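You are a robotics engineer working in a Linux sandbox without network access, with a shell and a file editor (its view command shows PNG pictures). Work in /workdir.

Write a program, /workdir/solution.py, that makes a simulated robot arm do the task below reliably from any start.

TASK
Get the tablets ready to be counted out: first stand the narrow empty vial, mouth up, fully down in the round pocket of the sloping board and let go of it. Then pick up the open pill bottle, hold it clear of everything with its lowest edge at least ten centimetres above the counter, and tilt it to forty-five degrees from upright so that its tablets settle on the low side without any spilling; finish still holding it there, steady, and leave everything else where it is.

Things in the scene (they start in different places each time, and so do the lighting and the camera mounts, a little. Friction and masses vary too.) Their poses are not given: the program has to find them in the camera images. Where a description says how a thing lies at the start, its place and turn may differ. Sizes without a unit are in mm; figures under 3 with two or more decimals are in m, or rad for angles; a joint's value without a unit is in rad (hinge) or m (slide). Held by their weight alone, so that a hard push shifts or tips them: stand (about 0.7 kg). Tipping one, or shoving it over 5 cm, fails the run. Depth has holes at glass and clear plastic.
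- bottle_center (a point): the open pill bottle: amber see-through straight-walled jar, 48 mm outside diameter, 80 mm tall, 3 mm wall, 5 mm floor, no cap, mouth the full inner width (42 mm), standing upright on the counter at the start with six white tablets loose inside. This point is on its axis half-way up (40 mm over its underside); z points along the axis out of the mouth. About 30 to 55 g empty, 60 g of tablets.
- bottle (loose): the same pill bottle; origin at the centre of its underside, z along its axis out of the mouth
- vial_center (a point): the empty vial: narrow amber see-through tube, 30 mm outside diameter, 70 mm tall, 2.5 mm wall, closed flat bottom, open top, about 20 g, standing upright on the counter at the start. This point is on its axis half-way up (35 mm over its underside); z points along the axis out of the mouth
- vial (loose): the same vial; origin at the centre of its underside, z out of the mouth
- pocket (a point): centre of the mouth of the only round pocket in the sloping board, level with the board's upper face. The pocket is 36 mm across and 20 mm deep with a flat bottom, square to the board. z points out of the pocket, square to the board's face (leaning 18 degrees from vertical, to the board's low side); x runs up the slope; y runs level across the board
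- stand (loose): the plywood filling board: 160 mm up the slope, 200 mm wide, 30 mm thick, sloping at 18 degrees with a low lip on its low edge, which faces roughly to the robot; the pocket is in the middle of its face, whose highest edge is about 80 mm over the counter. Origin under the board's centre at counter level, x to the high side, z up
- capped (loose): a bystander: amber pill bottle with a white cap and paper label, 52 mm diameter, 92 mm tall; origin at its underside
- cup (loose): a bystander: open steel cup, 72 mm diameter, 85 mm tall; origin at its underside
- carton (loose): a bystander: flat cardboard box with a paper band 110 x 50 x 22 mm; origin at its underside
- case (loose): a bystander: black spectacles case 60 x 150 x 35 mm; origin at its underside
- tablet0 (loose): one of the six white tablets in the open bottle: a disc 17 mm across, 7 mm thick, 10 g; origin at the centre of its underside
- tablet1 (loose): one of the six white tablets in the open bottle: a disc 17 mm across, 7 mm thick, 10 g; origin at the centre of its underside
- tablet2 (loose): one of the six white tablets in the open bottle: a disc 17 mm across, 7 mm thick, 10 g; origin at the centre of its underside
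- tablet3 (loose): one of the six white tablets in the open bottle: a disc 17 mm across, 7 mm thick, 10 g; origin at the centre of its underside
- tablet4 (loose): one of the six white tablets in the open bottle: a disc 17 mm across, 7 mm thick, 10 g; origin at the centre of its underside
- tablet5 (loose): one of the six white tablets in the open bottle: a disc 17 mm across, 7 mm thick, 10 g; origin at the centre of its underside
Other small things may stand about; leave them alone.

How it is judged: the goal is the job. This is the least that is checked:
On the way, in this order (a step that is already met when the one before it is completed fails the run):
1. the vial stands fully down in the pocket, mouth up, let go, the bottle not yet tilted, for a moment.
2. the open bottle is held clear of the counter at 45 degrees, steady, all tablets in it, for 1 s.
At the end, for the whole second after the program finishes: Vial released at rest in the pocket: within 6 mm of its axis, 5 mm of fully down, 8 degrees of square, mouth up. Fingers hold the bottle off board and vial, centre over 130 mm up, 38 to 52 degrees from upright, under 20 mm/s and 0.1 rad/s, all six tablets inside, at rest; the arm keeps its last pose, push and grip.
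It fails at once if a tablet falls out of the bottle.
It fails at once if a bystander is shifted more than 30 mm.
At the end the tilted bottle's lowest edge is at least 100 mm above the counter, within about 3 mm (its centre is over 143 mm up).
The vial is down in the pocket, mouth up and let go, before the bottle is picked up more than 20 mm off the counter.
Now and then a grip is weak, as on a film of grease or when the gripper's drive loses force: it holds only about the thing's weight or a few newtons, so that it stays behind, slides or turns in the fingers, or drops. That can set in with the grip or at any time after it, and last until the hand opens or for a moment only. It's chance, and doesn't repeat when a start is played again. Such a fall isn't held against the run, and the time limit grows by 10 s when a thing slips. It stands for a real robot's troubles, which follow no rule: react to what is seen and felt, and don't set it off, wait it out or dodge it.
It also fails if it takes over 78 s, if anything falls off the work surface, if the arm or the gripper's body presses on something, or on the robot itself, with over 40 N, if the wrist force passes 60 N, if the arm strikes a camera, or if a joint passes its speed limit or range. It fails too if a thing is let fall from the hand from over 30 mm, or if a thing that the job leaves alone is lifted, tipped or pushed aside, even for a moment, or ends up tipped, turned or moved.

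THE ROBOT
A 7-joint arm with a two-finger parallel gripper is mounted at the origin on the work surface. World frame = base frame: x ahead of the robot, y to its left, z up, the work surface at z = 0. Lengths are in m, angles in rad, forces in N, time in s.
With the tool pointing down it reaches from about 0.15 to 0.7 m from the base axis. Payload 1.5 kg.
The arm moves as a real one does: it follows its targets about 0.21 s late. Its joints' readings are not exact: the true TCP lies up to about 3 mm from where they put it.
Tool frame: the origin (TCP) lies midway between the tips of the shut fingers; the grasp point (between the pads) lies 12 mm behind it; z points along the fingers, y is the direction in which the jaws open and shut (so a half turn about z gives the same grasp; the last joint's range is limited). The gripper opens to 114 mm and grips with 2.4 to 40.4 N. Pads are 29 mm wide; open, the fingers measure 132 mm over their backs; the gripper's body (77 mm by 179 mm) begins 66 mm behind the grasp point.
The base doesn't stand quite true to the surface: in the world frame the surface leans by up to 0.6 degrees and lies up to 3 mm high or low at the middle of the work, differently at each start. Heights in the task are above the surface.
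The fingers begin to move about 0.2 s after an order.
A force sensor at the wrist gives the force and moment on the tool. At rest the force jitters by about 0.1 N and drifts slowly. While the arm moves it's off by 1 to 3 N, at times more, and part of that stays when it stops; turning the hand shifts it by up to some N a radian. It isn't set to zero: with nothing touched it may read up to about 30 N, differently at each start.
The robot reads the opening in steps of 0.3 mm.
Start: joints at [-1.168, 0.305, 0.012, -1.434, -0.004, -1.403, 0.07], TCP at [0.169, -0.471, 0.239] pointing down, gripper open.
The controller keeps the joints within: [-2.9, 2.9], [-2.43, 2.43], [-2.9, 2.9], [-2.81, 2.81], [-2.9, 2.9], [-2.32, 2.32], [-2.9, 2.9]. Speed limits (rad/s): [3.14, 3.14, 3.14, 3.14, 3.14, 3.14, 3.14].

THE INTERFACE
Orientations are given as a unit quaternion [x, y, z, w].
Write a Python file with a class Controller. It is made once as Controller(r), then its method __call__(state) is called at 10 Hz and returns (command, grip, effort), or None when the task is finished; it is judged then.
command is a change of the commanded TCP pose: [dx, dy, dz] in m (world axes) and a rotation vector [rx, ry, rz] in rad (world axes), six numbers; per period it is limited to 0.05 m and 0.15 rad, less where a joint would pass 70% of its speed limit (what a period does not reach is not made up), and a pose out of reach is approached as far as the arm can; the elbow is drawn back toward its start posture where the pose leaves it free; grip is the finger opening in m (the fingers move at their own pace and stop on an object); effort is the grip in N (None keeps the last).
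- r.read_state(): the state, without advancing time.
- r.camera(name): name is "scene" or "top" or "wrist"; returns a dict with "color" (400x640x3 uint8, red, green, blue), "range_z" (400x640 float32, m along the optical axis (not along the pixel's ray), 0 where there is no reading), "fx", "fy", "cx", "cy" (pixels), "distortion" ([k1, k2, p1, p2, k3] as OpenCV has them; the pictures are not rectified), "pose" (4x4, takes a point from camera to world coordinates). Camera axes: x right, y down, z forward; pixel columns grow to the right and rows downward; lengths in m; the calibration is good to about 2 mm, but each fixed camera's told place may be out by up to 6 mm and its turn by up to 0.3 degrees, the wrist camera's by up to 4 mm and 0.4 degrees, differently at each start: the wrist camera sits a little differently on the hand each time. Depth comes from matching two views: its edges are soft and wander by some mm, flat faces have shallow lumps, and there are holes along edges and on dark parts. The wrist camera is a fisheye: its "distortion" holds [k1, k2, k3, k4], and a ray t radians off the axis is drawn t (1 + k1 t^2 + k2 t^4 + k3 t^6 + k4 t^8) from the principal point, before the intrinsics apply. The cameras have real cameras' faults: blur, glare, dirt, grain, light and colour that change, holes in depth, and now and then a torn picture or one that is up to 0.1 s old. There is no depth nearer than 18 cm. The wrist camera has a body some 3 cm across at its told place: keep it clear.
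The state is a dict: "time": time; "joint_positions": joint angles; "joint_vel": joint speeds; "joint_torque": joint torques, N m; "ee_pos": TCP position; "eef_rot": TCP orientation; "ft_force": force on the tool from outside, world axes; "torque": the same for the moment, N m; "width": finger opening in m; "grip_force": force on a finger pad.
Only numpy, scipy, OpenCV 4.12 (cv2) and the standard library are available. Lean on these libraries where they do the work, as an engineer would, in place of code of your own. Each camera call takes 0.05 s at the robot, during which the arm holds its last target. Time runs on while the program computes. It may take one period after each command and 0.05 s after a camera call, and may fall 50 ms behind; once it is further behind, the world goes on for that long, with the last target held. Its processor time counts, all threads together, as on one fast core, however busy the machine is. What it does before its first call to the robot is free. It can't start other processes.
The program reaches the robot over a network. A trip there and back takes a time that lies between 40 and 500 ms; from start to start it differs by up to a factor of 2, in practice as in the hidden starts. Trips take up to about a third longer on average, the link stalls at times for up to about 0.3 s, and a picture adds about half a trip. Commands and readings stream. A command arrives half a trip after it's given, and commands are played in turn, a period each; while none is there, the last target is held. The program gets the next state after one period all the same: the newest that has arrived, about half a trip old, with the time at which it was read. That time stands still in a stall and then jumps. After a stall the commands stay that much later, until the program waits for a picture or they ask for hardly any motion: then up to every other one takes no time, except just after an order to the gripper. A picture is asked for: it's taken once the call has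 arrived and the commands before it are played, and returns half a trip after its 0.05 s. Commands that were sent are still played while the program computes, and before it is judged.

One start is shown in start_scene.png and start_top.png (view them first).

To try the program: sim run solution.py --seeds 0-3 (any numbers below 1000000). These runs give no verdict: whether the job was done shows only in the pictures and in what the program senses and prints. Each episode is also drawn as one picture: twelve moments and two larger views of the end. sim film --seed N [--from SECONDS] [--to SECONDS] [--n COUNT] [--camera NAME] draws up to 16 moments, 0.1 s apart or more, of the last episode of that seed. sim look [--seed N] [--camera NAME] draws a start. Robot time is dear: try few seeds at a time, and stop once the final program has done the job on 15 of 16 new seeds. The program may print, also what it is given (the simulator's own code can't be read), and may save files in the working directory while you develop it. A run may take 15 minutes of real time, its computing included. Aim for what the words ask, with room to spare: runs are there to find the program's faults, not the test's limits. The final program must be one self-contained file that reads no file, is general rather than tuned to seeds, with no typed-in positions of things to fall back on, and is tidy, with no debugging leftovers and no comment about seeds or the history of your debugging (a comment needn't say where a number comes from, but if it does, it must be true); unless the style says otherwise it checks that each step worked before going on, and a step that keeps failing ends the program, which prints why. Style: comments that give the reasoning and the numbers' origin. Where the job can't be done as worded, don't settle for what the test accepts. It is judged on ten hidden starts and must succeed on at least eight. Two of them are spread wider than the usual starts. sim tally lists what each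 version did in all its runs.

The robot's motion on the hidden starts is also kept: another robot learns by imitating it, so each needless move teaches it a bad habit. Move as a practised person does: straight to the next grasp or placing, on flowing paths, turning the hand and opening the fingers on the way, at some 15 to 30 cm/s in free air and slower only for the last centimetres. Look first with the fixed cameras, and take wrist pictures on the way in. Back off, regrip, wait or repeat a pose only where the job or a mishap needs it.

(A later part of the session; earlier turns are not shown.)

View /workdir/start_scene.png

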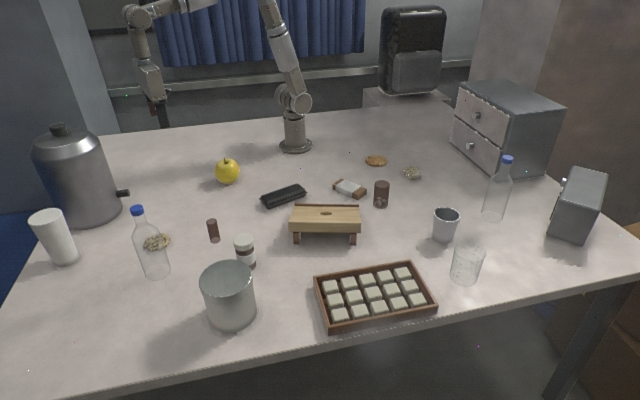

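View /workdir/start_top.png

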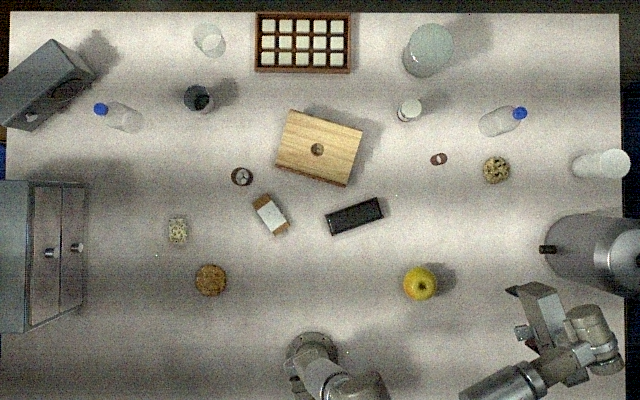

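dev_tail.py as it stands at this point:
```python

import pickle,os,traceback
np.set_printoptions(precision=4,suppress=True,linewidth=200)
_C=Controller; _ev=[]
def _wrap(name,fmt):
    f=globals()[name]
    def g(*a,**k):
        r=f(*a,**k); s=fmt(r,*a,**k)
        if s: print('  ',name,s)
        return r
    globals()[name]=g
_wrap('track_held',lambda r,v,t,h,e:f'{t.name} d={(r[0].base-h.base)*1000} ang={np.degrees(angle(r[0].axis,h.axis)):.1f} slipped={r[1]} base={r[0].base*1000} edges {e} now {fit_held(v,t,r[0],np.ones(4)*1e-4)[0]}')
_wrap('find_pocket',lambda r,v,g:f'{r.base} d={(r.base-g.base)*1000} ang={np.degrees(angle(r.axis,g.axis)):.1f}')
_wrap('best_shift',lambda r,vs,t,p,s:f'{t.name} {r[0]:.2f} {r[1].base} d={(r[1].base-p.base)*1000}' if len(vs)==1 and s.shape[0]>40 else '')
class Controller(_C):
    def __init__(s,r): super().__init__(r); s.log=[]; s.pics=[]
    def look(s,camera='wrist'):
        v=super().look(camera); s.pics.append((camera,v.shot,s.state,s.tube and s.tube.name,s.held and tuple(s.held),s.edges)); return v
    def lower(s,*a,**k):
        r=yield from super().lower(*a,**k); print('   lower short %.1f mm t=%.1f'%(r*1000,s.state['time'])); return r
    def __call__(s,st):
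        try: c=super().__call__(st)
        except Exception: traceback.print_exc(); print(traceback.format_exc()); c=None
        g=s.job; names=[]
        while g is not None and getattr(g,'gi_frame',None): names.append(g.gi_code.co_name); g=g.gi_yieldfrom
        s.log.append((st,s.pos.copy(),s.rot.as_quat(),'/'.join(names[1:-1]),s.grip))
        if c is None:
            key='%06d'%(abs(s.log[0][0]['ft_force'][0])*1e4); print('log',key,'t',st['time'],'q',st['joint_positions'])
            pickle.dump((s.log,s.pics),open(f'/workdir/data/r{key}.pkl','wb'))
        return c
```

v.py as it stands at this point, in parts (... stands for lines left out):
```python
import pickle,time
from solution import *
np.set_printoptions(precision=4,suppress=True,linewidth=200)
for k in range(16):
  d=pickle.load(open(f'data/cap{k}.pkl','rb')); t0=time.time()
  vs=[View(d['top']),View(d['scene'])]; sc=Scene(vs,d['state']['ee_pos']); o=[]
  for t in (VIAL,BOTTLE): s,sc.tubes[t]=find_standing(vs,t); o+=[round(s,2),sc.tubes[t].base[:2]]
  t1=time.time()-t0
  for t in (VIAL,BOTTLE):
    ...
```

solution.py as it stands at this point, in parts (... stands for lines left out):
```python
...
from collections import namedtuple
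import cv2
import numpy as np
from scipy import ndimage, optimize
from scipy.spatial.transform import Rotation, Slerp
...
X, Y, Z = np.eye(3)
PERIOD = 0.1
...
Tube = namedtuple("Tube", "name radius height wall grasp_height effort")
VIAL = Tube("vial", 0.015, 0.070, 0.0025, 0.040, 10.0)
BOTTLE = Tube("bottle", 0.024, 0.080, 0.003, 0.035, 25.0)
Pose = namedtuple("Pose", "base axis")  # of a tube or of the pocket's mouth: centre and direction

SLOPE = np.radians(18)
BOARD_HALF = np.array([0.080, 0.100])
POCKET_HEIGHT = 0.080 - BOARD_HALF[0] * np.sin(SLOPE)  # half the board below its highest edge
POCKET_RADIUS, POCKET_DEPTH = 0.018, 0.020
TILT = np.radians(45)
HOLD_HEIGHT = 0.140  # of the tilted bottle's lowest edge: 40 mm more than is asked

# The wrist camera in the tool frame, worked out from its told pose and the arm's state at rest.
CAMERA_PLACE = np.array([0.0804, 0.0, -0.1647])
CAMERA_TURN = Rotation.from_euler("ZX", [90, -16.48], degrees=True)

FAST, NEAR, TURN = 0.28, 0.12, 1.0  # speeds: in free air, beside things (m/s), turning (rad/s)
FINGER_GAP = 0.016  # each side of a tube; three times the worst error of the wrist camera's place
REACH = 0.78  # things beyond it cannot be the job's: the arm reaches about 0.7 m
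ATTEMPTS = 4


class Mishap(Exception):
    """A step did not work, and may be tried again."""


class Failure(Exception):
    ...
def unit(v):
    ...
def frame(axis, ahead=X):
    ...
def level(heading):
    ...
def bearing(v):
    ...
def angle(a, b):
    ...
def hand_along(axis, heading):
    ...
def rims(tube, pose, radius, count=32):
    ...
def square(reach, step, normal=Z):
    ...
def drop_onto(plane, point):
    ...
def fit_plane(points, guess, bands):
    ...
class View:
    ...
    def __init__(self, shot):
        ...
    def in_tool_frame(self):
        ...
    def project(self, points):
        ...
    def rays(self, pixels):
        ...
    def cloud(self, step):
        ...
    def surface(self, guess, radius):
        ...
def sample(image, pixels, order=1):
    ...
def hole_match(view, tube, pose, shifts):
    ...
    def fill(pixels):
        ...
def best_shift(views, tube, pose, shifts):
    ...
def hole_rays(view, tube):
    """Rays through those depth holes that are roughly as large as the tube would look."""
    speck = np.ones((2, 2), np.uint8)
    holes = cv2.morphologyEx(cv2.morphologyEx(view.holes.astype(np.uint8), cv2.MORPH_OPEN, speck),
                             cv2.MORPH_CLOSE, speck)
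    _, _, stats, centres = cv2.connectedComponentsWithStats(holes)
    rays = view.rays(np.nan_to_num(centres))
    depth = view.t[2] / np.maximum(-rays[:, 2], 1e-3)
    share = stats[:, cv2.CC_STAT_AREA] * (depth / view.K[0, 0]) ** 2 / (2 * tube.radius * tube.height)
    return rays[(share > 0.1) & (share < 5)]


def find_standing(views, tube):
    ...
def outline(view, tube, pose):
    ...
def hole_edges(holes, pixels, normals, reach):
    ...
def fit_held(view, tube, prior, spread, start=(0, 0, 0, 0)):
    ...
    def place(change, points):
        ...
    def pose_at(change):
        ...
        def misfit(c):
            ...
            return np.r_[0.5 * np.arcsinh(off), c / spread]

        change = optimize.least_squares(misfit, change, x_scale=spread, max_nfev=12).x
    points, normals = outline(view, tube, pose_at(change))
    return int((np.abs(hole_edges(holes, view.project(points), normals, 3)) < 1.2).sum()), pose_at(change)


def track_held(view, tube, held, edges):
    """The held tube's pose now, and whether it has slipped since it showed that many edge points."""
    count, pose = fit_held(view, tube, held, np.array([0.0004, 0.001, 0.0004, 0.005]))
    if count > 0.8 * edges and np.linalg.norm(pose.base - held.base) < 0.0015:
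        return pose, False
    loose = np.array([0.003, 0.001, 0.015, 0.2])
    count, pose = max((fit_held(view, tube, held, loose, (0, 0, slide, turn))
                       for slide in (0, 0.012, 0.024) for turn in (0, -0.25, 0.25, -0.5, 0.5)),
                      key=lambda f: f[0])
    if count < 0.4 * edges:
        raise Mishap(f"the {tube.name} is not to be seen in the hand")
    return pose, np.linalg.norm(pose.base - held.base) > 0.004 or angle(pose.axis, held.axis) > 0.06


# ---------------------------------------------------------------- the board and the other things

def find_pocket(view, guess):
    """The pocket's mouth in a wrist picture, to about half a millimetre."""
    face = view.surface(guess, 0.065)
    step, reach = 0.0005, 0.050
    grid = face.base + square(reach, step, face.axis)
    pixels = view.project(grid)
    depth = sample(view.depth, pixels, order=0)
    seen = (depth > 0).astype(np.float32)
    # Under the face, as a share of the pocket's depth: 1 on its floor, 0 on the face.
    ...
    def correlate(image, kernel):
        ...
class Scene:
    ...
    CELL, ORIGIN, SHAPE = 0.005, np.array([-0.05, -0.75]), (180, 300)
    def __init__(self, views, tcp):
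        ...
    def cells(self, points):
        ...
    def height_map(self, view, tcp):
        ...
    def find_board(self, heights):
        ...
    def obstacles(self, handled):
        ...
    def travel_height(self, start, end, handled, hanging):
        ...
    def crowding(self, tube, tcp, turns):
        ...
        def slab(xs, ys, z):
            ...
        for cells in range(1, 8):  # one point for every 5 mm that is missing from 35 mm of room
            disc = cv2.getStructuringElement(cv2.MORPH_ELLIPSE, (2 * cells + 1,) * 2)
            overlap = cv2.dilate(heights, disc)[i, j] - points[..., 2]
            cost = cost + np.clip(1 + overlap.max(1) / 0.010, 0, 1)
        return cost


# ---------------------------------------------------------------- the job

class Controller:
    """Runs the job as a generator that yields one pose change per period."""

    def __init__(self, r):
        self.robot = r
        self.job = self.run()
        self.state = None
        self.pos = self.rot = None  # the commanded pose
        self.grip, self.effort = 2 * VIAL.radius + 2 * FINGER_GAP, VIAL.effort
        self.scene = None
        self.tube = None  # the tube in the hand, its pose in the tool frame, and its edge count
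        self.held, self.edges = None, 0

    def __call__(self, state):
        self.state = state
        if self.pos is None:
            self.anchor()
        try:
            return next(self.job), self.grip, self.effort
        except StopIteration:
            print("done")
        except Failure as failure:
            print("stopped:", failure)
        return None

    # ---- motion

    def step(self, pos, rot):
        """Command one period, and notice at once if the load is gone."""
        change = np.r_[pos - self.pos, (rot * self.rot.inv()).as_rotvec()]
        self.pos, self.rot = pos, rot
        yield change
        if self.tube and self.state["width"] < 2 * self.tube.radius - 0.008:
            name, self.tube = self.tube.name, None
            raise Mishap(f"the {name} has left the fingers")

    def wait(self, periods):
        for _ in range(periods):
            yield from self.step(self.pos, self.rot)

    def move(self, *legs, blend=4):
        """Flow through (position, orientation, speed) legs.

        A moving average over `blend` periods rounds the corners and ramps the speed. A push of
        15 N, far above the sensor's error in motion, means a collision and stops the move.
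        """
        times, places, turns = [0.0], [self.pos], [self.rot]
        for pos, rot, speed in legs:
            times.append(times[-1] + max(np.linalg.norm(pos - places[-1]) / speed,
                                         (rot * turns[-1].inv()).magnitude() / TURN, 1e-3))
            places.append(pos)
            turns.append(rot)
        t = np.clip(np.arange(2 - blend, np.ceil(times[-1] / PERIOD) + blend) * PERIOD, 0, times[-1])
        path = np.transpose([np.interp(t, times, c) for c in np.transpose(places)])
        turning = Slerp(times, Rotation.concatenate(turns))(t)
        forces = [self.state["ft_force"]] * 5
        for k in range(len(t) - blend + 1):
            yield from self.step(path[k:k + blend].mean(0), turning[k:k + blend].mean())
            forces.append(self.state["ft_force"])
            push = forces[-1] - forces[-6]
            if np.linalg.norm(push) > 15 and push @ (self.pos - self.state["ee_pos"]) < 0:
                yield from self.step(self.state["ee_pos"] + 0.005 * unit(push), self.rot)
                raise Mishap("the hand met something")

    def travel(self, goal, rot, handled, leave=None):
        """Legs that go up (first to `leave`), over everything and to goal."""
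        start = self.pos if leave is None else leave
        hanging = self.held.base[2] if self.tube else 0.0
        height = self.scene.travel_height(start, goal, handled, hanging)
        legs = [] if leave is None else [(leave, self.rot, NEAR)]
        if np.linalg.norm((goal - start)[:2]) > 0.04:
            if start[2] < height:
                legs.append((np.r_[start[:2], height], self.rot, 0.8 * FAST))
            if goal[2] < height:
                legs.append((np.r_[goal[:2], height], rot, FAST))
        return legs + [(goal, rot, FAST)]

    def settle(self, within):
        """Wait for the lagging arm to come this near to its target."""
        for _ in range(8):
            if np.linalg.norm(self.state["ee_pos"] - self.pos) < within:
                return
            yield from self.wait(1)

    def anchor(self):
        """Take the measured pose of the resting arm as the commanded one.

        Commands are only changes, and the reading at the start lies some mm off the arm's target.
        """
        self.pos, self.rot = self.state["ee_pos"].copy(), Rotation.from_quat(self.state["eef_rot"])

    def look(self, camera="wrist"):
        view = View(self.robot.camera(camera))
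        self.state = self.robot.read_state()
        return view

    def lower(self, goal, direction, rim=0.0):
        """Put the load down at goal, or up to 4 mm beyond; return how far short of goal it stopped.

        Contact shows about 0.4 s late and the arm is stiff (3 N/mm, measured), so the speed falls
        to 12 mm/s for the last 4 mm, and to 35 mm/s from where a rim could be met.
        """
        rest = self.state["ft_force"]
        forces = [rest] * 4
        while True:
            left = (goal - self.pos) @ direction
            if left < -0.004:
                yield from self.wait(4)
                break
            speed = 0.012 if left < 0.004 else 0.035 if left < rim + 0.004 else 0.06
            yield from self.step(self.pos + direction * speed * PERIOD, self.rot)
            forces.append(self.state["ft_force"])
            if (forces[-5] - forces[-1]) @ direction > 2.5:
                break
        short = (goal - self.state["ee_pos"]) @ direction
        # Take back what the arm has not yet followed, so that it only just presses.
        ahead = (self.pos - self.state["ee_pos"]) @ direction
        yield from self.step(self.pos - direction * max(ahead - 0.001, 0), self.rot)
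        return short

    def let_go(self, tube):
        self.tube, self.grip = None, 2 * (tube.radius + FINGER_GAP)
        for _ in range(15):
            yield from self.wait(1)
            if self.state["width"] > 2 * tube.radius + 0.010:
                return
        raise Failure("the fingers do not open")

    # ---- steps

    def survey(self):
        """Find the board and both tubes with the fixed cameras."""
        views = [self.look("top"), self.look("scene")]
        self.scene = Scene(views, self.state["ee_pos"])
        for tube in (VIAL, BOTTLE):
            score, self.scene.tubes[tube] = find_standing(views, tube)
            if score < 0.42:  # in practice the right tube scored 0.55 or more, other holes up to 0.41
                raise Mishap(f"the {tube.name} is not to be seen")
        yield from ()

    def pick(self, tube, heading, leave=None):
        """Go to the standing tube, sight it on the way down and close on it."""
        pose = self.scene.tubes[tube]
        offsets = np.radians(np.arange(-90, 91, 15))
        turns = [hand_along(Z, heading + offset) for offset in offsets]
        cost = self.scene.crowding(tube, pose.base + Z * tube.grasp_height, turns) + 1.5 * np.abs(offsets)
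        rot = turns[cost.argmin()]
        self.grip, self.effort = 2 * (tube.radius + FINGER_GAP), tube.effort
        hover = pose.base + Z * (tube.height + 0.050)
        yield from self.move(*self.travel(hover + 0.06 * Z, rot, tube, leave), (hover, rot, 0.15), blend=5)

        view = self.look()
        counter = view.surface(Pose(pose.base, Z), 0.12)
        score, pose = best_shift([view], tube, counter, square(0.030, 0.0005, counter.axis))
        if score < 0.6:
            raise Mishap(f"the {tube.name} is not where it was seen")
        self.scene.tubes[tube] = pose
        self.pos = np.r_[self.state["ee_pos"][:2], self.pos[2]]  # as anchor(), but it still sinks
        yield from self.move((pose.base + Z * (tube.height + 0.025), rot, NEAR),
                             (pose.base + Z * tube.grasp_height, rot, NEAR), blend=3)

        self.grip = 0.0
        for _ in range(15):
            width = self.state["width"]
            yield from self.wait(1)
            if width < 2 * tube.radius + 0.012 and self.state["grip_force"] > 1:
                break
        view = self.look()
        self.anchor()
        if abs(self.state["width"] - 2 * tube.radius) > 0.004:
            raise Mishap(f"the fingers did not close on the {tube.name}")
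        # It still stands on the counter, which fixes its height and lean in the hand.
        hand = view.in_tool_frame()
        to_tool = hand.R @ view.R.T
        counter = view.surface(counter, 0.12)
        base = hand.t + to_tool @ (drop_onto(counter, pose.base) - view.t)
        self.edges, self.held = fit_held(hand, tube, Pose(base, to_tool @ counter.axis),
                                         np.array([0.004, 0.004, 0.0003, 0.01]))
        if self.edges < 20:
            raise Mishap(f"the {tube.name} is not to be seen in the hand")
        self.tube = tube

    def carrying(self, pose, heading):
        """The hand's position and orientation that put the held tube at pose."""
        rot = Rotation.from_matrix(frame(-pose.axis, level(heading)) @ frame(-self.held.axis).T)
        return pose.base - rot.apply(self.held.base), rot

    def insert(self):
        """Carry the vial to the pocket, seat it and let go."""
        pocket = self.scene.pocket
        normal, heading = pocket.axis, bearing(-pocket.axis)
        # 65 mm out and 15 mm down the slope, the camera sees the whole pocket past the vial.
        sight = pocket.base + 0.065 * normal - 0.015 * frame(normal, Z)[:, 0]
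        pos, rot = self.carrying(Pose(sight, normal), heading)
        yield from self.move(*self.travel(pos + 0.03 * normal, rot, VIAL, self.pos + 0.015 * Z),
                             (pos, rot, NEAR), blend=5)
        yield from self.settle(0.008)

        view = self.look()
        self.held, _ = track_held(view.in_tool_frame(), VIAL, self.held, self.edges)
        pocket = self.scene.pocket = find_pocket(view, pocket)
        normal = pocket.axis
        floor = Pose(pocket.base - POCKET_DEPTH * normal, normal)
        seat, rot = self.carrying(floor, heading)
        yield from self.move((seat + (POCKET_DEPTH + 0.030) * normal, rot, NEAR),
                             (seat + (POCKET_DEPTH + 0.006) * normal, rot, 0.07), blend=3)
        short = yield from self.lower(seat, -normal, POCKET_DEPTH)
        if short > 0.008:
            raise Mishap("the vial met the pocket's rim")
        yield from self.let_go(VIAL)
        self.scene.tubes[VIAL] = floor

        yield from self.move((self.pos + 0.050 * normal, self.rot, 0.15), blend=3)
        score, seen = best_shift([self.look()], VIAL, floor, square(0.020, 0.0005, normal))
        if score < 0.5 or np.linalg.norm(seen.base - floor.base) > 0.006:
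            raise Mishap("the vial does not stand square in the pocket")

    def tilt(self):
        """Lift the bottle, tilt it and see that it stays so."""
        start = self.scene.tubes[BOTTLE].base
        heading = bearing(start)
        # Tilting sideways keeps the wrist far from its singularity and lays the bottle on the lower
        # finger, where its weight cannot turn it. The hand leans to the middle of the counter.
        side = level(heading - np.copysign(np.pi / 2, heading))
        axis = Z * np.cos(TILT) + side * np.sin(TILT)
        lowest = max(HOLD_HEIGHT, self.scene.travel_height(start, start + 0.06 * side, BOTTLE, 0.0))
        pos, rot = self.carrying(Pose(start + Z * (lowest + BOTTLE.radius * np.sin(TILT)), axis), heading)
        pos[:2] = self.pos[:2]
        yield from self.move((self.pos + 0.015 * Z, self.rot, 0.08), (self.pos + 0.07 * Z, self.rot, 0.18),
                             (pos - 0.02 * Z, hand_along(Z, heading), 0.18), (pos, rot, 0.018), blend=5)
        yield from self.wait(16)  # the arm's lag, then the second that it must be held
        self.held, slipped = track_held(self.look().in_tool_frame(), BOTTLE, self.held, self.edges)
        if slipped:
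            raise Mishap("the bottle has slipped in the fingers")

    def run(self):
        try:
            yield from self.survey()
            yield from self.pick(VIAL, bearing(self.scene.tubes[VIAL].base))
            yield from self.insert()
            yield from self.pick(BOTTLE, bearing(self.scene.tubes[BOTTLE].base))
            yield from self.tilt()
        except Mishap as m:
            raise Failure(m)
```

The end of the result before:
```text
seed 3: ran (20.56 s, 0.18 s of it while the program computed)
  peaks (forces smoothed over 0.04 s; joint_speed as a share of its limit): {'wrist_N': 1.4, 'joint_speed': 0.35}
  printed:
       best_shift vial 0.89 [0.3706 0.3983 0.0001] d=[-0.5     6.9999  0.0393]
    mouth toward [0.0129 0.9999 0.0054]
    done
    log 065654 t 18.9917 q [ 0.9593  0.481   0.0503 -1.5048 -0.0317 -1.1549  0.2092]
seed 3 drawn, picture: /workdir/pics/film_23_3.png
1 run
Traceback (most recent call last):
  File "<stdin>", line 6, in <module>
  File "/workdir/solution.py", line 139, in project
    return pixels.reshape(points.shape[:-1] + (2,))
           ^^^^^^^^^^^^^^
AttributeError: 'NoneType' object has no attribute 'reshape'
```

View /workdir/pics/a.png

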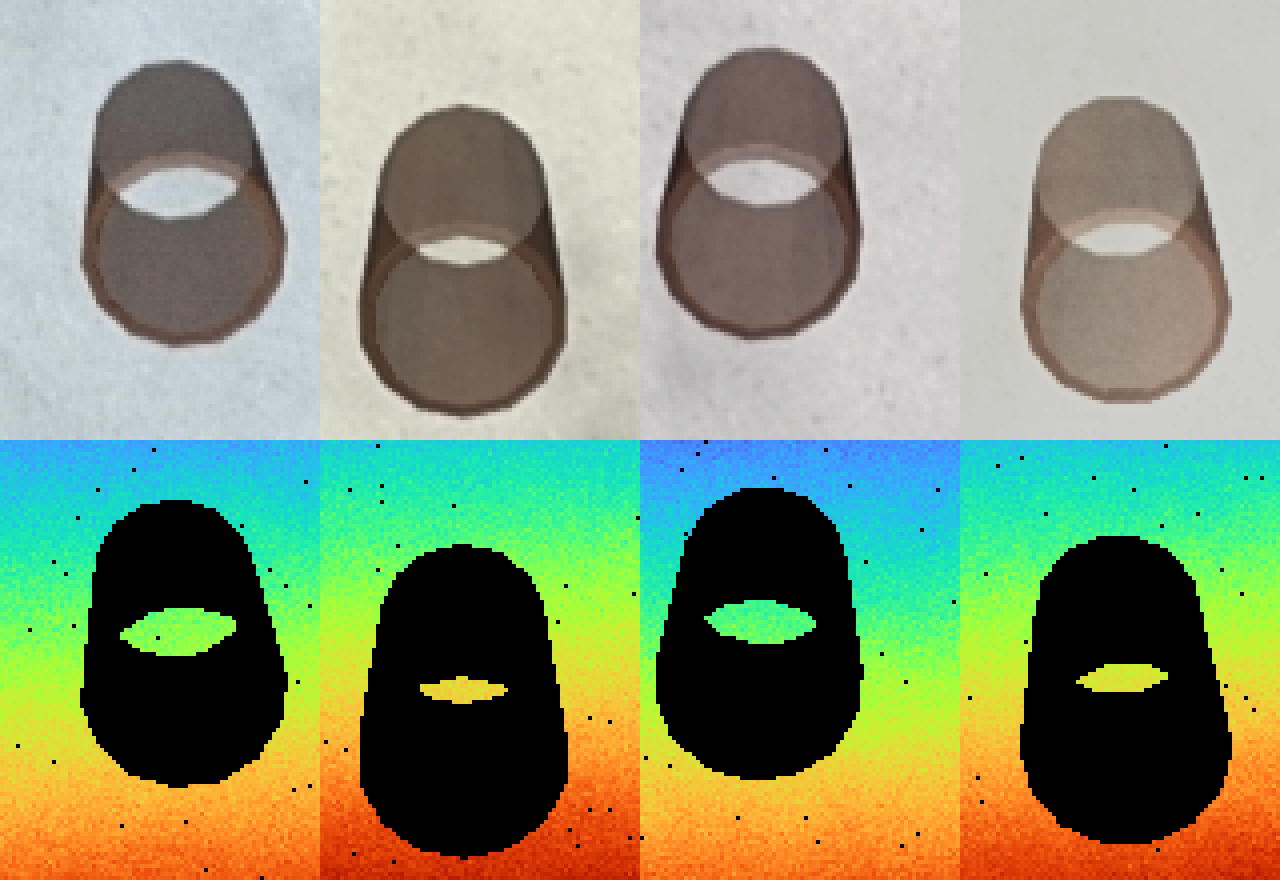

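```bash
cd /workdir; cp data/r065654.pkl data/lay.pkl; python3 - <<'E'
import pickle
from solution import *
log,pics=pickle.load(open('data/lay.pkl','rb'))
im=[p[1]['color'][...,::-1] for p in pics[-4:]]
im=[np.clip(c*(170/np.median(c)),0,255).astype(np.uint8) for c in im]
cv2.imwrite('pics/a.png',np.vstack([np.hstack(im[:2]),np.hstack(im[2:])]))
E
```

View /workdir/pics/a.png

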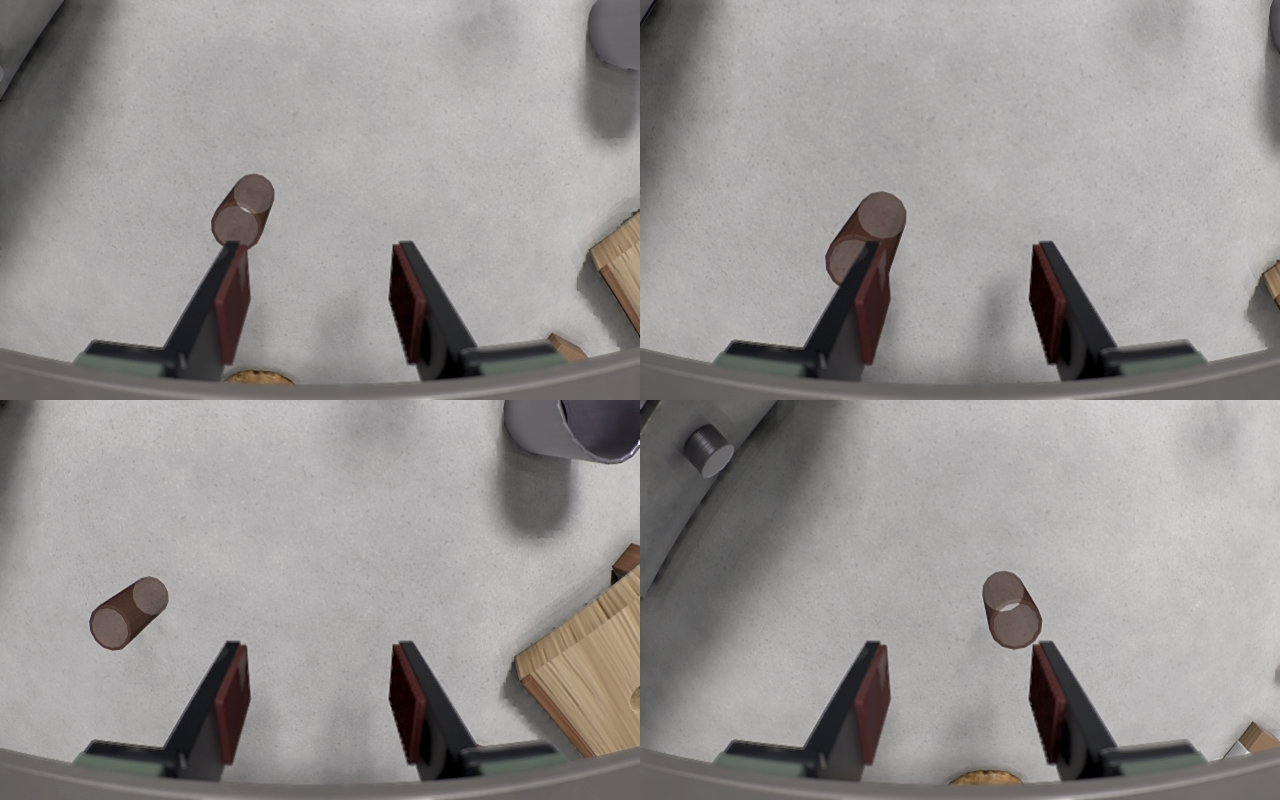

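```bash
cd /workdir; cat > lay_tail.py <<'E'

_D=Controller
class Controller(_D):
    def run(s):
        yield from s.survey()
        yield from s.pick(VIAL, bearing(s.scene.tubes[VIAL].base))
        p=s.scene.tubes[VIAL].base; h=bearing(p); R0=s.rot
        out=level(h); ax=unit(Z*.55-out)
        pos,rot=s.carrying(Pose(p+Z*.03+out*.05,ax),h)
        yield from s.move((s.pos+.06*Z,s.rot,.1),(pos+.03*Z,rot,.1),(pos,rot,.1)); yield from s.wait(4)
        yield from s.let_go(VIAL); yield from s.wait(8); s.grip=.11; yield from s.move((s.pos+.1*Z,rot,.1),(p+Z*.12,R0,.1)); yield from s.wait(5); s.look()
        yield from s.move((p+Z*.07-out*.08,R0,.1)); yield from s.wait(5); s.look()
        yield from s.move((p+Z*.12-out*.13,R0,.1)); yield from s.wait(5); s.look()
        yield from s.move((p+Z*.1+out*.04,R0,.1)); yield from s.wait(5); s.look()
E
cat solution.py dev_tail.py lay_tail.py > lay.py; sim run lay.py --seeds 3-3;  cp data/r065654.pkl data/lay.pkl; python3 - <<'E'
import pickle
from solution import *
log,pics=pickle.load(open('data/lay.pkl','rb'))
im=[p[1]['color'][20:380,200:440,::-1] for p in pics[-4:]]
im=[np.clip(c*(200/np.median(c)),0,255).astype(np.uint8) for c in im]
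cv2.imwrite('pics/a.png',cv2.resize(np.hstack(im),None,fx=2,fy=2,interpolation=cv2.INTER_CUBIC))
E
```

View /workdir/pics/a.png

```text
seed 3: ran (21.66 s, 0.15 s of it while the program computed)
  peaks (forces smoothed over 0.04 s; joint_speed as a share of its limit): {'wrist_N': 0.87, 'joint_speed': 0.64}
  printed:
       best_shift vial 0.88 [0.3706 0.3983 0.0001] d=[-0.5     6.9999  0.0388]
    done
    log 065654 t 20.1 q [ 0.8904  0.5863 -0.0146 -1.394   0.0029 -1.1594  0.0688]
seed 3 drawn, picture: /workdir/pics/film_24_3.png
1 run
```

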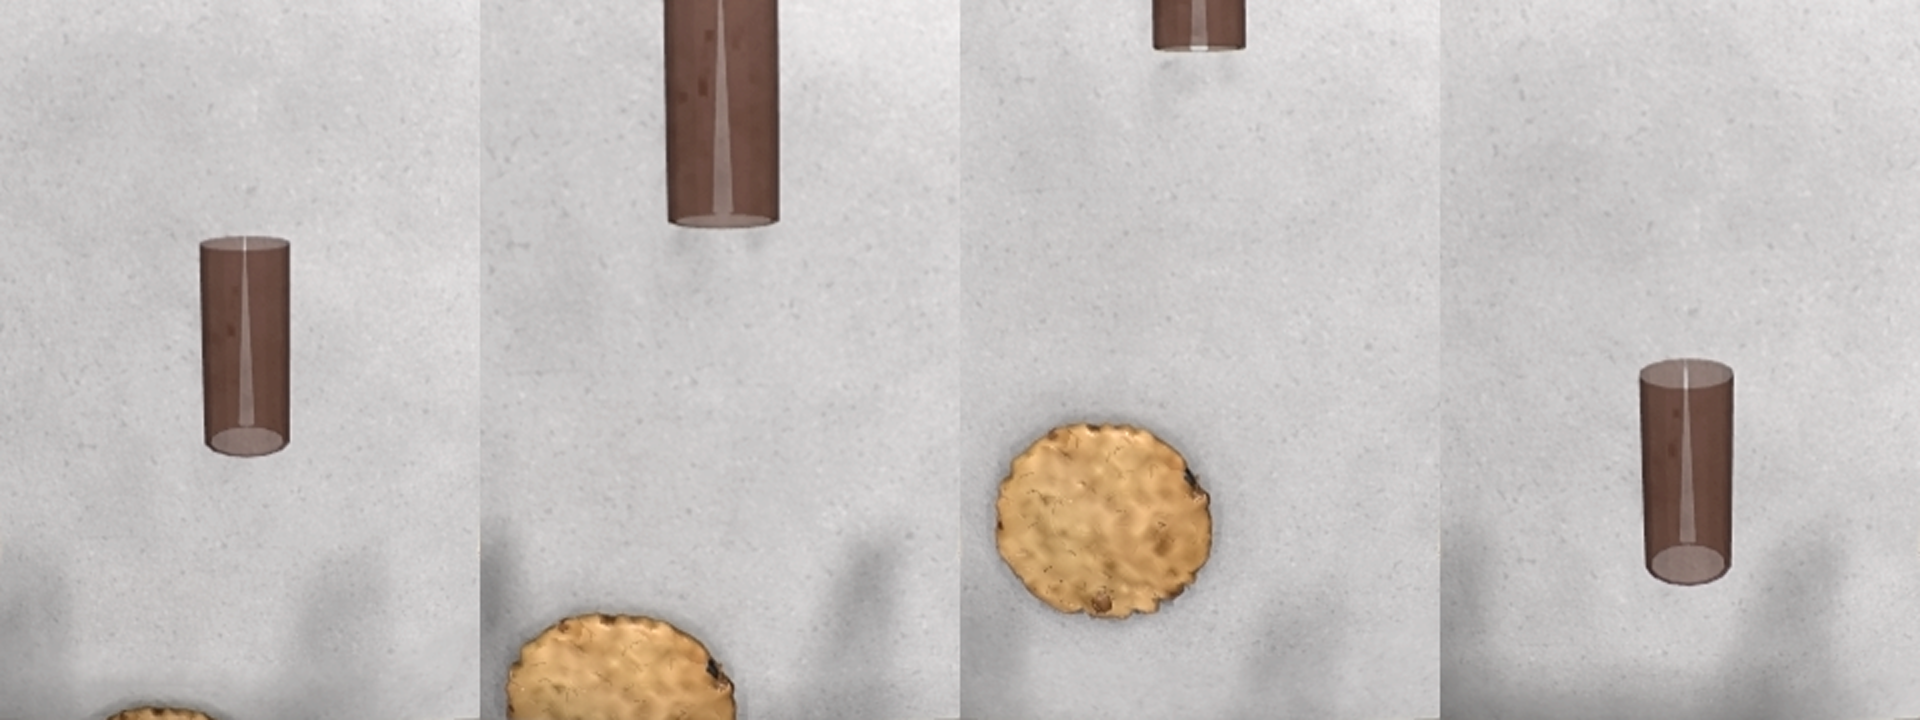

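```bash
cd /workdir; python3 - <<'E'
s=open('solution.py').read()
i=s.index('# ---------------------------------------------------------------- the job')
s=s[:i]+'''# ---------------------------------------------------------------- the job

class Controller:
    """Runs the job as a generator that yields one pose change per period."""

    def __init__(self, r):
        self.robot = r
        self.job = self.run()
        self.state = None
        self.pos = self.rot = None  # the commanded pose
        self.grip, self.effort = 2 * (VIAL.radius + FINGER_GAP), VIAL.effort
        self.scene = None
        # The tube in the hand, its pose in the tool frame, the edge points that it showed when it
        # was taken, and the hand's heading then.
        self.tube, self.held, self.edges, self.heading = None, None, 0, 0.0

    def __call__(self, state):
        self.state = state
        if self.pos is None:
            # Commands are only changes, so the arm's first target must be known. Joint friction
            # leaves the reading up to 4 mm off it; the told start pose is nearer.
            self.pos, self.rot = START, hand_along(Z, bearing(self.measured().apply(X)))
            self.resync()
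        try:
            return next(self.job), self.grip, self.effort
        except StopIteration:
            print("done")
        except Failure as failure:
            print("stopped:", failure)
        return None

    # ---- sensing

    def look(self, camera="wrist"):
        view = View(self.robot.camera(camera))
        self.state = self.robot.read_state()
        return view

    def measured(self):
        return Rotation.from_quat(self.state["eef_rot"])

    def load_base(self):
        """Where the held tube's underside is, by the arm's readings."""
        return self.state["ee_pos"] + self.measured().apply(self.held.base)

    def resync(self):
        """If the resting arm is further off than friction explains, a command was cut short."""
        if np.linalg.norm(self.state["ee_pos"] - self.pos) > 0.007:
            self.pos, self.rot = self.state["ee_pos"].copy(), self.measured()

    def watch_load(self):
        """Update the held tube's pose from a wrist picture, and return the picture."""
        for _ in range(2):  # one picture may be torn
            view = self.look()
            held = track_held(view.in_tool_frame(), self.tube, self.held, self.edges)
            if held:
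                self.held = held
                return view
        raise Mishap(f"the {self.tube.name} is not to be seen in the hand")

    # ---- motion

    def step(self, pos, rot):
        """Command one period, and notice at once if the load is gone."""
        change = np.r_[pos - self.pos, (rot * self.rot.inv()).as_rotvec()]
        self.pos, self.rot = pos, rot
        yield change
        if self.tube and self.state["width"] < 2 * self.tube.radius - 0.008:
            name, self.tube = self.tube.name, None
            raise Mishap(f"the {name} has left the fingers")

    def wait(self, periods):
        for _ in range(periods):
            yield from self.step(self.pos, self.rot)

    def settle(self, within):
        """Wait for the lagging arm to come this near to its target."""
        for _ in range(8):
            if np.linalg.norm(self.state["ee_pos"] - self.pos) < within:
                return
            yield from self.wait(1)

    def move(self, *legs, blend=4):
        """Flow through (position, orientation, speed) legs.

        A moving average over `blend` periods rounds the corners and ramps the speed. A push of
        15 N, far above the sensor's error in motion, means a collision and stops the move.
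        """
        times, places, turns = [0.0], [self.pos], [self.rot]
        for pos, rot, speed in legs:
            times.append(times[-1] + max(np.linalg.norm(pos - places[-1]) / speed,
                                         (rot * turns[-1].inv()).magnitude() / TURN, 1e-3))
            places.append(pos)
            turns.append(rot)
        t = np.clip(np.arange(2 - blend, np.ceil(times[-1] / PERIOD) + blend) * PERIOD, 0, times[-1])
        path = np.transpose([np.interp(t, times, c) for c in np.transpose(places)])
        turning = Slerp(times, Rotation.concatenate(turns))(t)
        forces = [self.state["ft_force"]] * 5
        for k in range(len(t) - blend + 1):
            yield from self.step(path[k:k + blend].mean(0), turning[k:k + blend].mean())
            forces.append(self.state["ft_force"])
            push = forces[-1] - forces[-6]
            if np.linalg.norm(push) > 15 and push @ (self.pos - self.state["ee_pos"]) < 0:
                yield from self.move((self.state["ee_pos"] + 0.005 * unit(push), self.rot, 0.4), blend=1)
                raise Mishap("the hand met something")

    def travel(self, goal, rot, handled, leave=None):
        """Legs that go up (gently as far as `leave`), over everything and to goal."""
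        start = self.pos if leave is None else leave
        hanging = self.held.base[2] if self.tube else 0.0
        height = self.scene.travel_height(start, goal, handled, hanging)
        legs = [] if leave is None else [(leave, self.rot, NEAR)]
        if np.linalg.norm((goal - start)[:2]) > 0.06:
            if start[2] < height:
                legs.append((np.r_[start[:2], height], self.rot, 0.8 * FAST))
            if goal[2] < height:
                legs.append((np.r_[goal[:2], height], rot, FAST))
        return legs + [(goal, rot, FAST)]

    def carrying(self, pose, heading):
        """The hand's position and orientation that put the held tube at pose."""
        rot = Rotation.from_matrix(frame(-pose.axis, level(heading)) @ frame(-self.held.axis).T)
        return pose.base - rot.apply(self.held.base), rot

    def enter(self, mouth):
        """Steer the held vial through the pocket's mouth.

        A joint that reverses sticks until the tool is up to 4 mm off its line (measured), more than
        the pocket's play. So the measured offset is steered against, with a gain under one for the
        arm's lag, and while it is large the vial does not go on.
        """
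        line = mouth.base - self.rot.apply(self.held.base)
        target, trim, bumps = (self.pos - line) @ mouth.axis, np.zeros(3), 0
        forces = [self.state["ft_force"]] * 5
        for _ in range(60):
            offset = self.load_base() - mouth.base
            height = offset @ mouth.axis
            aside = offset - height * mouth.axis
            forces.append(self.state["ft_force"])
            if (forces[-1] - forces[-5]) @ mouth.axis > TOUCH:
                target, bumps, forces = 0.004, bumps + 1, [forces[-1]] * 5
                if bumps > 2:
                    break
            elif height < -0.004:
                return
            elif np.linalg.norm(aside) < 0.0018:
                target = max(target - 0.025 * PERIOD, -0.016)
            else:
                trim -= 0.15 * aside
            yield from self.step(line + target * mouth.axis + trim - 0.6 * aside, self.rot)
        yield from self.move((self.pos + 0.02 * mouth.axis, self.rot, NEAR))
        raise Mishap("the vial does not go into the pocket")

    def lower(self, floor):
        """Lower the held tube on to the floor; return whether the touch was felt.

        A touch shows about 0.4 s late and the arm is stiff (3 N/mm, measured), hence 12 mm/s for
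        the last 4 mm. A weak grip gives way unfelt, so the search ends 2 mm under the floor.
        """
        forces, touched = [self.state["ft_force"]] * 4, False
        for _ in range(40):
            left = (self.pos + self.rot.apply(self.held.base) - floor.base) @ floor.axis
            speed = 0.012 if left < 0.004 else 0.035
            yield from self.step(self.pos - floor.axis * speed * PERIOD, self.rot)
            forces.append(self.state["ft_force"])
            touched = (forces[-1] - forces[-5]) @ floor.axis > TOUCH
            if touched or (self.load_base() - floor.base) @ floor.axis < -0.002:
                break
        # Take back what the arm has not yet followed, so that it only just presses.
        ahead = (self.state["ee_pos"] - self.pos) @ floor.axis
        yield from self.step(self.pos + floor.axis * max(ahead - 0.001, 0), self.rot)
        return touched

    def let_go(self, tube):
        self.tube, self.grip = None, 2 * (tube.radius + FINGER_GAP)
        for _ in range(20):
            if self.state["width"] > 2 * tube.radius + 0.010:
                return
            yield from self.wait(1)
        raise Failure("the fingers do not open")

    def close(self, tube):
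        """Close on the tube; a grip that feels weak from the first is taken afresh."""
        for _ in range(3):
            self.grip = 0.0
            for _ in range(15):
                width = self.state["width"]
                yield from self.wait(1)
                if width < 2 * tube.radius + 0.012 and self.state["grip_force"] > 0.3 * tube.effort:
                    return
            yield from self.let_go(tube)
        raise Mishap(f"the fingers do not grip the {tube.name}")

    # ---- steps

    def survey(self):
        """Find the board and both tubes with the fixed cameras."""
        views = [self.look("top"), self.look("scene")]
        self.scene = Scene(views, self.state["ee_pos"])
        for tube in (VIAL, BOTTLE):
            score, self.scene.tubes[tube] = find_standing(views, tube)
            if score < 0.42:  # in practice the right tube scored 0.58 or more, other holes up to 0.41
                yield from self.wait(3)
                raise Mishap(f"the {tube.name} is not to be seen")

    def pick(self, tube):
        """Go to the standing tube, sight it on the way down and close on it."""
        pose = self.scene.tubes[tube]
        offsets = np.radians(np.arange(-90, 91, 15))
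        headings = bearing(pose.base) + offsets
        turns = [hand_along(Z, heading) for heading in headings]
        cost = self.scene.crowding(tube, pose.base + Z * tube.grasp_height, turns) + 1.5 * np.abs(offsets)
        self.heading, rot = headings[cost.argmin()], turns[cost.argmin()]
        self.grip, self.effort = 2 * (tube.radius + FINGER_GAP), tube.effort
        hover = pose.base + Z * (tube.height + 0.050)
        if np.linalg.norm(hover - self.pos) > 0.08:
            # Coming straight down, a picture that is a little old still gives the right place.
            yield from self.move(*self.travel(hover + 0.05 * Z, rot, tube), (hover, rot, 0.15), blend=5)
        else:
            yield from self.move((hover, rot, NEAR))

        view = self.look()
        counter = view.surface(Pose(pose.base, Z), 0.12)
        score, pose = best_shift([view], tube, counter, square(0.030, 0.0005, counter.axis))
        if score < 0.6:
            raise Mishap(f"the {tube.name} is not where it was seen")
        self.scene.tubes[tube] = pose
        yield from self.move((pose.base + Z * (tube.height + 0.025), rot, NEAR),
                             (pose.base + Z * tube.grasp_height, rot, NEAR), blend=3)
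        yield from self.close(tube)

        # It still stands on the counter, which fixes its height and lean in the hand.
        view = self.look()
        self.resync()
        hand = view.in_tool_frame()
        to_tool = hand.R @ view.R.T
        counter = view.surface(counter, 0.12)
        base = hand.t + to_tool @ (drop_onto(counter, pose.base) - view.t)
        self.edges, self.held = fit_held(hand, tube, Pose(base, to_tool @ counter.axis),
                                         np.array([0.004, 0.004, 0.0003, 0.01]))
        if self.edges < 30 or abs(self.state["width"] - 2 * tube.radius) > 0.004:
            raise Mishap(f"the {tube.name} does not sit right in the fingers")
        self.tube = tube

    def insert(self):
        """Carry the held vial to the pocket, seat it and let go."""
        pocket = self.scene.pocket
        heading = bearing(-pocket.axis)
        # 80 mm out and 10 mm down the slope, the camera sees the whole pocket past the vial.
        sight = pocket.base + 0.080 * pocket.axis - 0.010 * frame(pocket.axis, Z)[:, 0]
        pos, rot = self.carrying(Pose(sight, pocket.axis), heading)
        yield from self.move(*self.travel(pos + 0.025 * pocket.axis, rot, VIAL, self.pos + 0.015 * Z),
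                             (pos, rot, NEAR), blend=5)
        yield from self.settle(0.010)

        pocket = self.scene.pocket = find_pocket(self.watch_load(), pocket)
        normal = pocket.axis
        pos, rot = self.carrying(pocket, heading)
        yield from self.move((pos + 0.040 * normal, rot, NEAR), (pos + 0.006 * normal, rot, 0.08), blend=3)
        yield from self.enter(pocket)
        floor = Pose(pocket.base - POCKET_DEPTH * normal, normal)
        if not (yield from self.lower(floor)):
            # Unfelt, the vial may have stopped on the rim and slid up through a weak grip.
            self.watch_load()
            if (self.load_base() - floor.base) @ normal > 0.012:
                raise Mishap("the vial has stopped on the pocket's rim")
        yield from self.let_go(VIAL)
        self.scene.tubes[VIAL] = floor
        yield from self.move((self.pos + 0.050 * normal, self.rot, 0.15), blend=3)
        if not any(self.seated(self.look()) for _ in range(2)):
            raise Mishap("the vial does not stand square in the pocket")

    def seated(self, view):
        """Whether the vial stands in the pocket: it has 3 mm of play, and a lean looks like more."""
        pocket = self.scene.pocket
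        floor = Pose(pocket.base - POCKET_DEPTH * pocket.axis, pocket.axis)
        score, seen = best_shift([view], VIAL, floor, square(0.020, 0.0005, floor.axis))
        return score > 0.6 and np.linalg.norm(seen.base - floor.base) < 0.006

    def tilt(self):
        """Lift the held bottle, tilt it and see that it stays so."""
        start, taken = self.scene.tubes[BOTTLE].base, self.held
        # A slip is harmless this low, and would spill the tablets higher up.
        yield from self.move((self.pos + 0.025 * Z, self.rot, 0.10), blend=3)
        self.watch_load()
        if slid(self.held, taken, 0.002):
            raise Mishap("the bottle slides in the fingers")

        # Tilting sideways keeps the wrist far from its singularity and lays the bottle on the lower
        # finger, where its weight cannot turn it. The hand leans to the middle of the counter.
        heading = bearing(start)
        side = level(heading - np.copysign(np.pi / 2, heading))
        axis = Z * np.cos(TILT) + side * np.sin(TILT)
        lowest = max(HOLD_HEIGHT, self.scene.travel_height(start, start + 0.06 * side, BOTTLE, 0.0))
        pos, rot = self.carrying(Pose(start + Z * (lowest + BOTTLE.radius * np.sin(TILT)), axis), heading)
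        pos[:2] = self.pos[:2]
        yield from self.move((self.pos + 0.05 * Z, self.rot, 0.16), (pos - 0.02 * Z, hand_along(Z, heading), 0.16),
                             (pos, rot, 0.02 / TILT_TIME), blend=5)

        # Watch it until it has kept still in the hand for 1.5 s: the arm's lag and the second asked.
        since, steady = self.state["time"], self.held
        while self.state["time"] < since + 1.5:
            self.watch_load()
            lean = angle(self.rot.apply(self.held.axis), Z)
            if slid(self.held, taken, 0.012) or abs(lean - TILT) > np.radians(3):
                raise Mishap("the bottle has slipped in the fingers")
            if slid(self.held, steady, 0.002):
                since, steady = self.state["time"], self.held
            yield from self.wait(2)
        if angle(self.measured().apply(Z), self.rot.apply(Z)) > np.radians(2):
            raise Mishap("the arm has not reached the tilt")

    # ---- mishaps

    def put_back(self):
        """Stand the held bottle where it came from, to take it afresh."""
        spot = self.scene.tubes[BOTTLE]
        if self.load_base()[2] > spot.base[2] + 0.07:
            pos, rot = self.carrying(spot, self.heading)
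            yield from self.move((np.r_[pos[:2], self.pos[2] - 0.02], rot, NEAR), (pos + 0.03 * Z, rot, 0.16))
            self.watch_load()
        pos, rot = self.carrying(spot, self.heading)
        yield from self.move((pos + 0.006 * Z, rot, 0.08), blend=3)
        yield from self.lower(spot)
        yield from self.let_go(BOTTLE)

    def find_again(self, tube):
        """Open the hand, rise clear and look for the tube, first where it last stood."""
        yield from self.let_go(tube)
        last = self.scene.tubes[tube]
        height = max(self.pos[2], last.base[2] + tube.height + 0.050)
        yield from self.move((np.r_[self.pos[:2], height], self.rot, 0.15))
        yield from self.settle(0.008)
        view = self.look()
        if tube is VIAL and self.seated(view):
            return True
        score, pose = find_standing([view], tube)
        if score < 0.6:
            score, pose = find_standing([self.look("top"), self.look("scene")], tube)
            if score < 0.42:
                raise Mishap(f"the {tube.name} is not standing anywhere in sight")
        self.scene.tubes[tube] = pose
        return False

    def place_vial(self, again):
        if not self.tube:
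            if again and (yield from self.find_again(VIAL)):
                return
            yield from self.pick(VIAL)
        yield from self.insert()

    def hold_bottle(self, again):
        if self.tube:
            yield from self.put_back()
        if again:
            yield from self.find_again(BOTTLE)
        yield from self.pick(BOTTLE)
        yield from self.tilt()

    def run(self):
        for what, stage in (("looking", lambda again: self.survey()),
                            ("placing the vial", self.place_vial), ("tilting the bottle", self.hold_bottle)):
            for attempt in range(ATTEMPTS):
                try:
                    yield from stage(attempt > 0)
                    break
                except Mishap as mishap:
                    print(f"{self.state['time']:.1f} s, {what}: {mishap}")
            else:
                raise Failure(f"{what} failed {ATTEMPTS} times")
'''
i=s.index('def track_held'); j=s.index('# ---------------------------------------------------------------- the board and')
s=s[:i]+'''def track_held(view, tube, held, edges):
    """The held tube's pose now, or None; when it was taken it showed that many edge points."""
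    count, pose = fit_held(view, tube, held, np.array([0.0004, 0.001, 0.0004, 0.005]))
    if count > 0.8 * edges and not slid(pose, held, 0.001):
        return pose
    loose = np.array([0.003, 0.001, 0.015, 0.2])
    best = 0, None
    for turn in (0, -0.25, 0.25, -0.5, 0.5):
        for slide in (0, 0.012, -0.012, 0.024):
            best = max(best, fit_held(view, tube, held, loose, (0, 0, slide, turn)), key=lambda f: f[0])
            if best[0] > 0.85 * edges:
                return best[1]
    return best[1] if best[0] > 0.4 * edges else None


def slid(pose, before, limit):
    return np.linalg.norm(pose.base - before.base) > limit


'''+s[j:]
s=s.replace('''ATTEMPTS = 4
''','''TOUCH = 2.5  # rise in force within 0.4 s; in slow motion the sensor wandered by about 1 N
ATTEMPTS = 4
''').replace('''TILT = np.radians(45)
''','''TILT = np.radians(45)
TILT_TIME = 1.2  # s: slow enough that the tablets slide and are not thrown
''').replace('''# The wrist camera in the tool''','''START = np.array([0.169, -0.471, 0.239])  # of the TCP

# The wrist camera in the tool''')
s=s.replace('''    _, _, stats, centres = cv2.connectedComponentsWithStats(holes)
''','''    _, _, stats, centres = cv2.connectedComponentsWithStats(holes)
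''')
open('solution.py','w').write(s)
t=open('dev_tail.py').read()
i=t.index("_wrap('track_held'"); j=t.index("_wrap('find_pocket'")
t=t[:i]+'''_wrap('track_held',lambda r,v,t,h,e:'NONE' if r is None else f'{t.name} d={((r.base-h.base)*1000).round(1)} ang={np.degrees(angle(r.axis,h.axis)):.1f} edges {e} now {fit_held(v,t,r,np.ones(4)*1e-4)[0]}' if slid(r,h,.0006) else '')\n'''+t[j:]
t=t.replace("print('   lower short %.1f mm t=%.1f'%(r*1000,s.state['time']))","print('   lower touched',r,(s.load_base()-a[0].base)@frame(a[0].axis,Z if a[0].axis[2]<.99 else X)*1000,'t=%.1f'%s.state['time'])")
t=t.replace("    def __call__","""    def enter(s,m):
        t0=s.state['time']; yield from super().enter(m); print('   enter %.1f s'%(s.state['time']-t0),(s.load_base()-m.base)@frame(m.axis,Z)*1000)
    def __call__""")
t=t.replace("'q',st['joint_positions'])","'weak',sorted({(round(l[0]['time']),round(l[0]['grip_force'],1)) for l in s.log if l[4]==0 and 'close' not in l[3] and l[0]['grip_force']<9})[:8])")
t=t.replace("precision=4","precision=3")
open('dev_tail.py','w').write(t)
E
cat solution.py dev_tail.py > dev.py; sim run dev.py --seeds 1-8 | grep -v -e drawn -e printed
```

```text
seed 1: ran (22.67 s, 0.15 s of it while the program computed)
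  peaks (forces smoothed over 0.04 s; joint_speed as a share of its limit): {'wrist_N': 9.86, 'joint_speed': 0.21}
       best_shift vial 0.89 [0.503 0.36  0.002] d=[ 6.   -2.   -0.07]
       find_pocket [0.573 0.067 0.055] d=[ 1.91  -4.037 -0.378] ang=0.2
       enter 0.7 s [-0.031  0.27  -5.375]
       lower touched True [ 1.541 -0.068 -1.264] t=11.2
       best_shift vial 0.92 [0.578 0.068 0.036] d=[-0.477 -0.983 -0.237]
       best_shift bottle 0.87 [ 0.414 -0.33   0.003] d=[ 7.     0.    -0.047]
    done
    log 021655 t 21.3167 weak []
seed 2: ran (23.23 s, 0.18 s of it while the program computed)
  peaks (forces smoothed over 0.04 s; joint_speed as a share of its limit): {'wrist_N': 9.71, 'joint_speed': 0.29}
       best_shift vial 0.92 [0.496 0.336 0.002] d=[-6.     0.    -0.022]
       find_pocket [ 0.604 -0.016  0.053] d=[-8.552 -0.715 -2.119] ang=0.8
       enter 0.7 s [-0.128  0.201 -4.483]
       lower touched True [ 0.642  0.204 -1.1  ] t=11.6
       best_shift vial 0.94 [ 0.61  -0.017  0.034] d=[ 0.     0.499 -0.039]
       best_shift bottle 0.90 [ 0.572 -0.215 -0.001] d=[-3.5    1.5    0.004]
    done
    log 005329 t 21.8417 weak []
seed 3: ran (24.24 s, 0.17 s of it while the program computed)
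  peaks (forces smoothed over 0.04 s; joint_speed as a share of its limit): {'wrist_N': 13.35, 'joint_speed': 0.19}
       best_shift vial 0.89 [0.371 0.398 0.   ] d=[-0.5    7.     0.038]
       find_pocket [0.593 0.088 0.055] d=[-2.364  3.018  0.065] ang=1.1
       enter 0.7 s [-0.073  0.28  -4.101]
       lower touched True [ 1.107  0.21  -1.349] t=12.0
       best_shift vial 0.93 [0.598 0.089 0.036] d=[-0.946  0.507 -0.314]
       best_shift bottle 0.91 [ 0.416 -0.395 -0.002] d=[-1.5    2.5   -0.004]
    done
    log 065654 t 22.8333 weak []
seed 4: ran (21.88 s, 0.19 s of it while the program computed)
  peaks (forces smoothed over 0.04 s; joint_speed as a share of its limit): {'wrist_N': 12.85, 'joint_speed': 0.2}
       best_shift vial 0.89 [0.424 0.222 0.   ] d=[ 5.     0.5   -0.041]
       find_pocket [0.602 0.039 0.054] d=[-0.477 -4.497 -1.471] ang=0.2
       enter 0.7 s [-0.277  0.617 -4.89 ]
       lower touched True [ 0.389  0.256 -0.616] t=10.7
       best_shift vial 0.93 [0.605 0.038 0.034] d=[-2.384  0.437 -0.79 ]
       best_shift bottle 0.87 [ 0.522 -0.191  0.   ] d=[ 7.    -2.    -0.039]
    done
    log 162086 t 20.5083 weak []
seed 5: ran (20.87 s, 0.18 s of it while the program computed)
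  peaks (forces smoothed over 0.04 s; joint_speed as a share of its limit): {'wrist_N': 7.25, 'joint_speed': 0.2}
       best_shift vial 0.88 [ 0.373 -0.277 -0.004] d=[ 6.5   -1.5   -0.002]
       find_pocket [ 0.665 -0.044  0.053] d=[ 1.422 -1.983 -2.171] ang=0.7
       enter 0.7 s [-0.091  0.286 -4.678]
       lower touched True [ 1.47   0.167 -0.754] t=9.6
       best_shift vial 0.94 [ 0.672 -0.044  0.034] d=[ 0.     0.5   -0.017]
       best_shift bottle 0.86 [0.432 0.256 0.001] d=[5.5   5.5   0.058]
       track_held bottle d=[0.4 0.3 0.6] ang=0.1 edges 78 now 68
    done
    log 033253 t 19.4833 weak []
seed 6: ran (21.89 s, 0.14 s of it while the program computed)
  peaks (forces smoothed over 0.04 s; joint_speed as a share of its limit): {'wrist_N': 8.59, 'joint_speed': 0.23}
       best_shift vial 0.90 [ 0.626 -0.222  0.006] d=[ 3.5    1.    -0.013]
       find_pocket [0.601 0.074 0.06 ] d=[ 0.    -1.     4.902] ang=0.7
       enter 0.8 s [-0.448  0.169 -6.277]
       lower touched True [ 0.541  0.109 -1.001] t=10.4
       best_shift vial 0.92 [0.608 0.074 0.041] d=[ 0.    0.5  -0.01]
       best_shift bottle 0.88 [0.516 0.307 0.008] d=[ 4.     0.    -0.039]
    done
    log 074391 t 20.15 weak []
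seed 7: ran (23.97 s, 0.47 s of it while the program computed)
  peaks (forces smoothed over 0.04 s; joint_speed as a share of its limit): {'wrist_N': 3.72, 'joint_speed': 0.19}
       best_shift vial 0.91 [0.401 0.363 0.007] d=[1.5   0.5   0.005]
       find_pocket [0.681 0.15  0.06 ] d=[-3.798 -1.057  4.843] ang=1.2
       enter 0.7 s [-0.073 -0.032 -4.91 ]
       lower touched False [ 0.266  0.341 -2.306] t=11.4
       track_held vial d=[-1.8 -0.1 -7.9] ang=4.3 edges 70 now 56
       best_shift vial 0.90 [0.686 0.15  0.041] d=[-1.899  0.471 -0.65 ]
       best_shift bottle 0.89 [ 0.61  -0.253  0.003] d=[0. 0. 0.]
    done
    log 038899 t 22.5917 weak []
seed 8: ran (25.49 s, 0.17 s of it while the program computed)
  peaks (forces smoothed over 0.04 s; joint_speed as a share of its limit): {'wrist_N': 13.96, 'joint_speed': 0.28}
       best_shift vial 0.91 [ 0.4   -0.196  0.002] d=[ 0.     6.    -0.017]
    5.2 s, placing the vial: the vial has left the fingers
       best_shift vial 0.00 [ 0.523 -0.039  0.042] d=[18.592 -4.902  5.551]
       best_shift vial 0.92 [ 0.4   -0.195  0.002] d=[-0.5   -1.     0.006]
       find_pocket [ 0.498 -0.028  0.055] d=[-0.475  7.997  0.114] ang=1.1
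       enter 0.8 s [-0.073  0.297 -4.97 ]
       lower touched True [ 1.627 -0.203 -1.109] t=13.8
       best_shift vial 0.92 [ 0.503 -0.027  0.036] d=[-0.951 -0.483 -0.336]
       best_shift bottle 0.88 [0.564 0.291 0.001] d=[-2.5    7.5   -0.012]
    done
    log 002235 t 24.1167 weak [(5, 0.4), (5, 0.8)]
8 run
```

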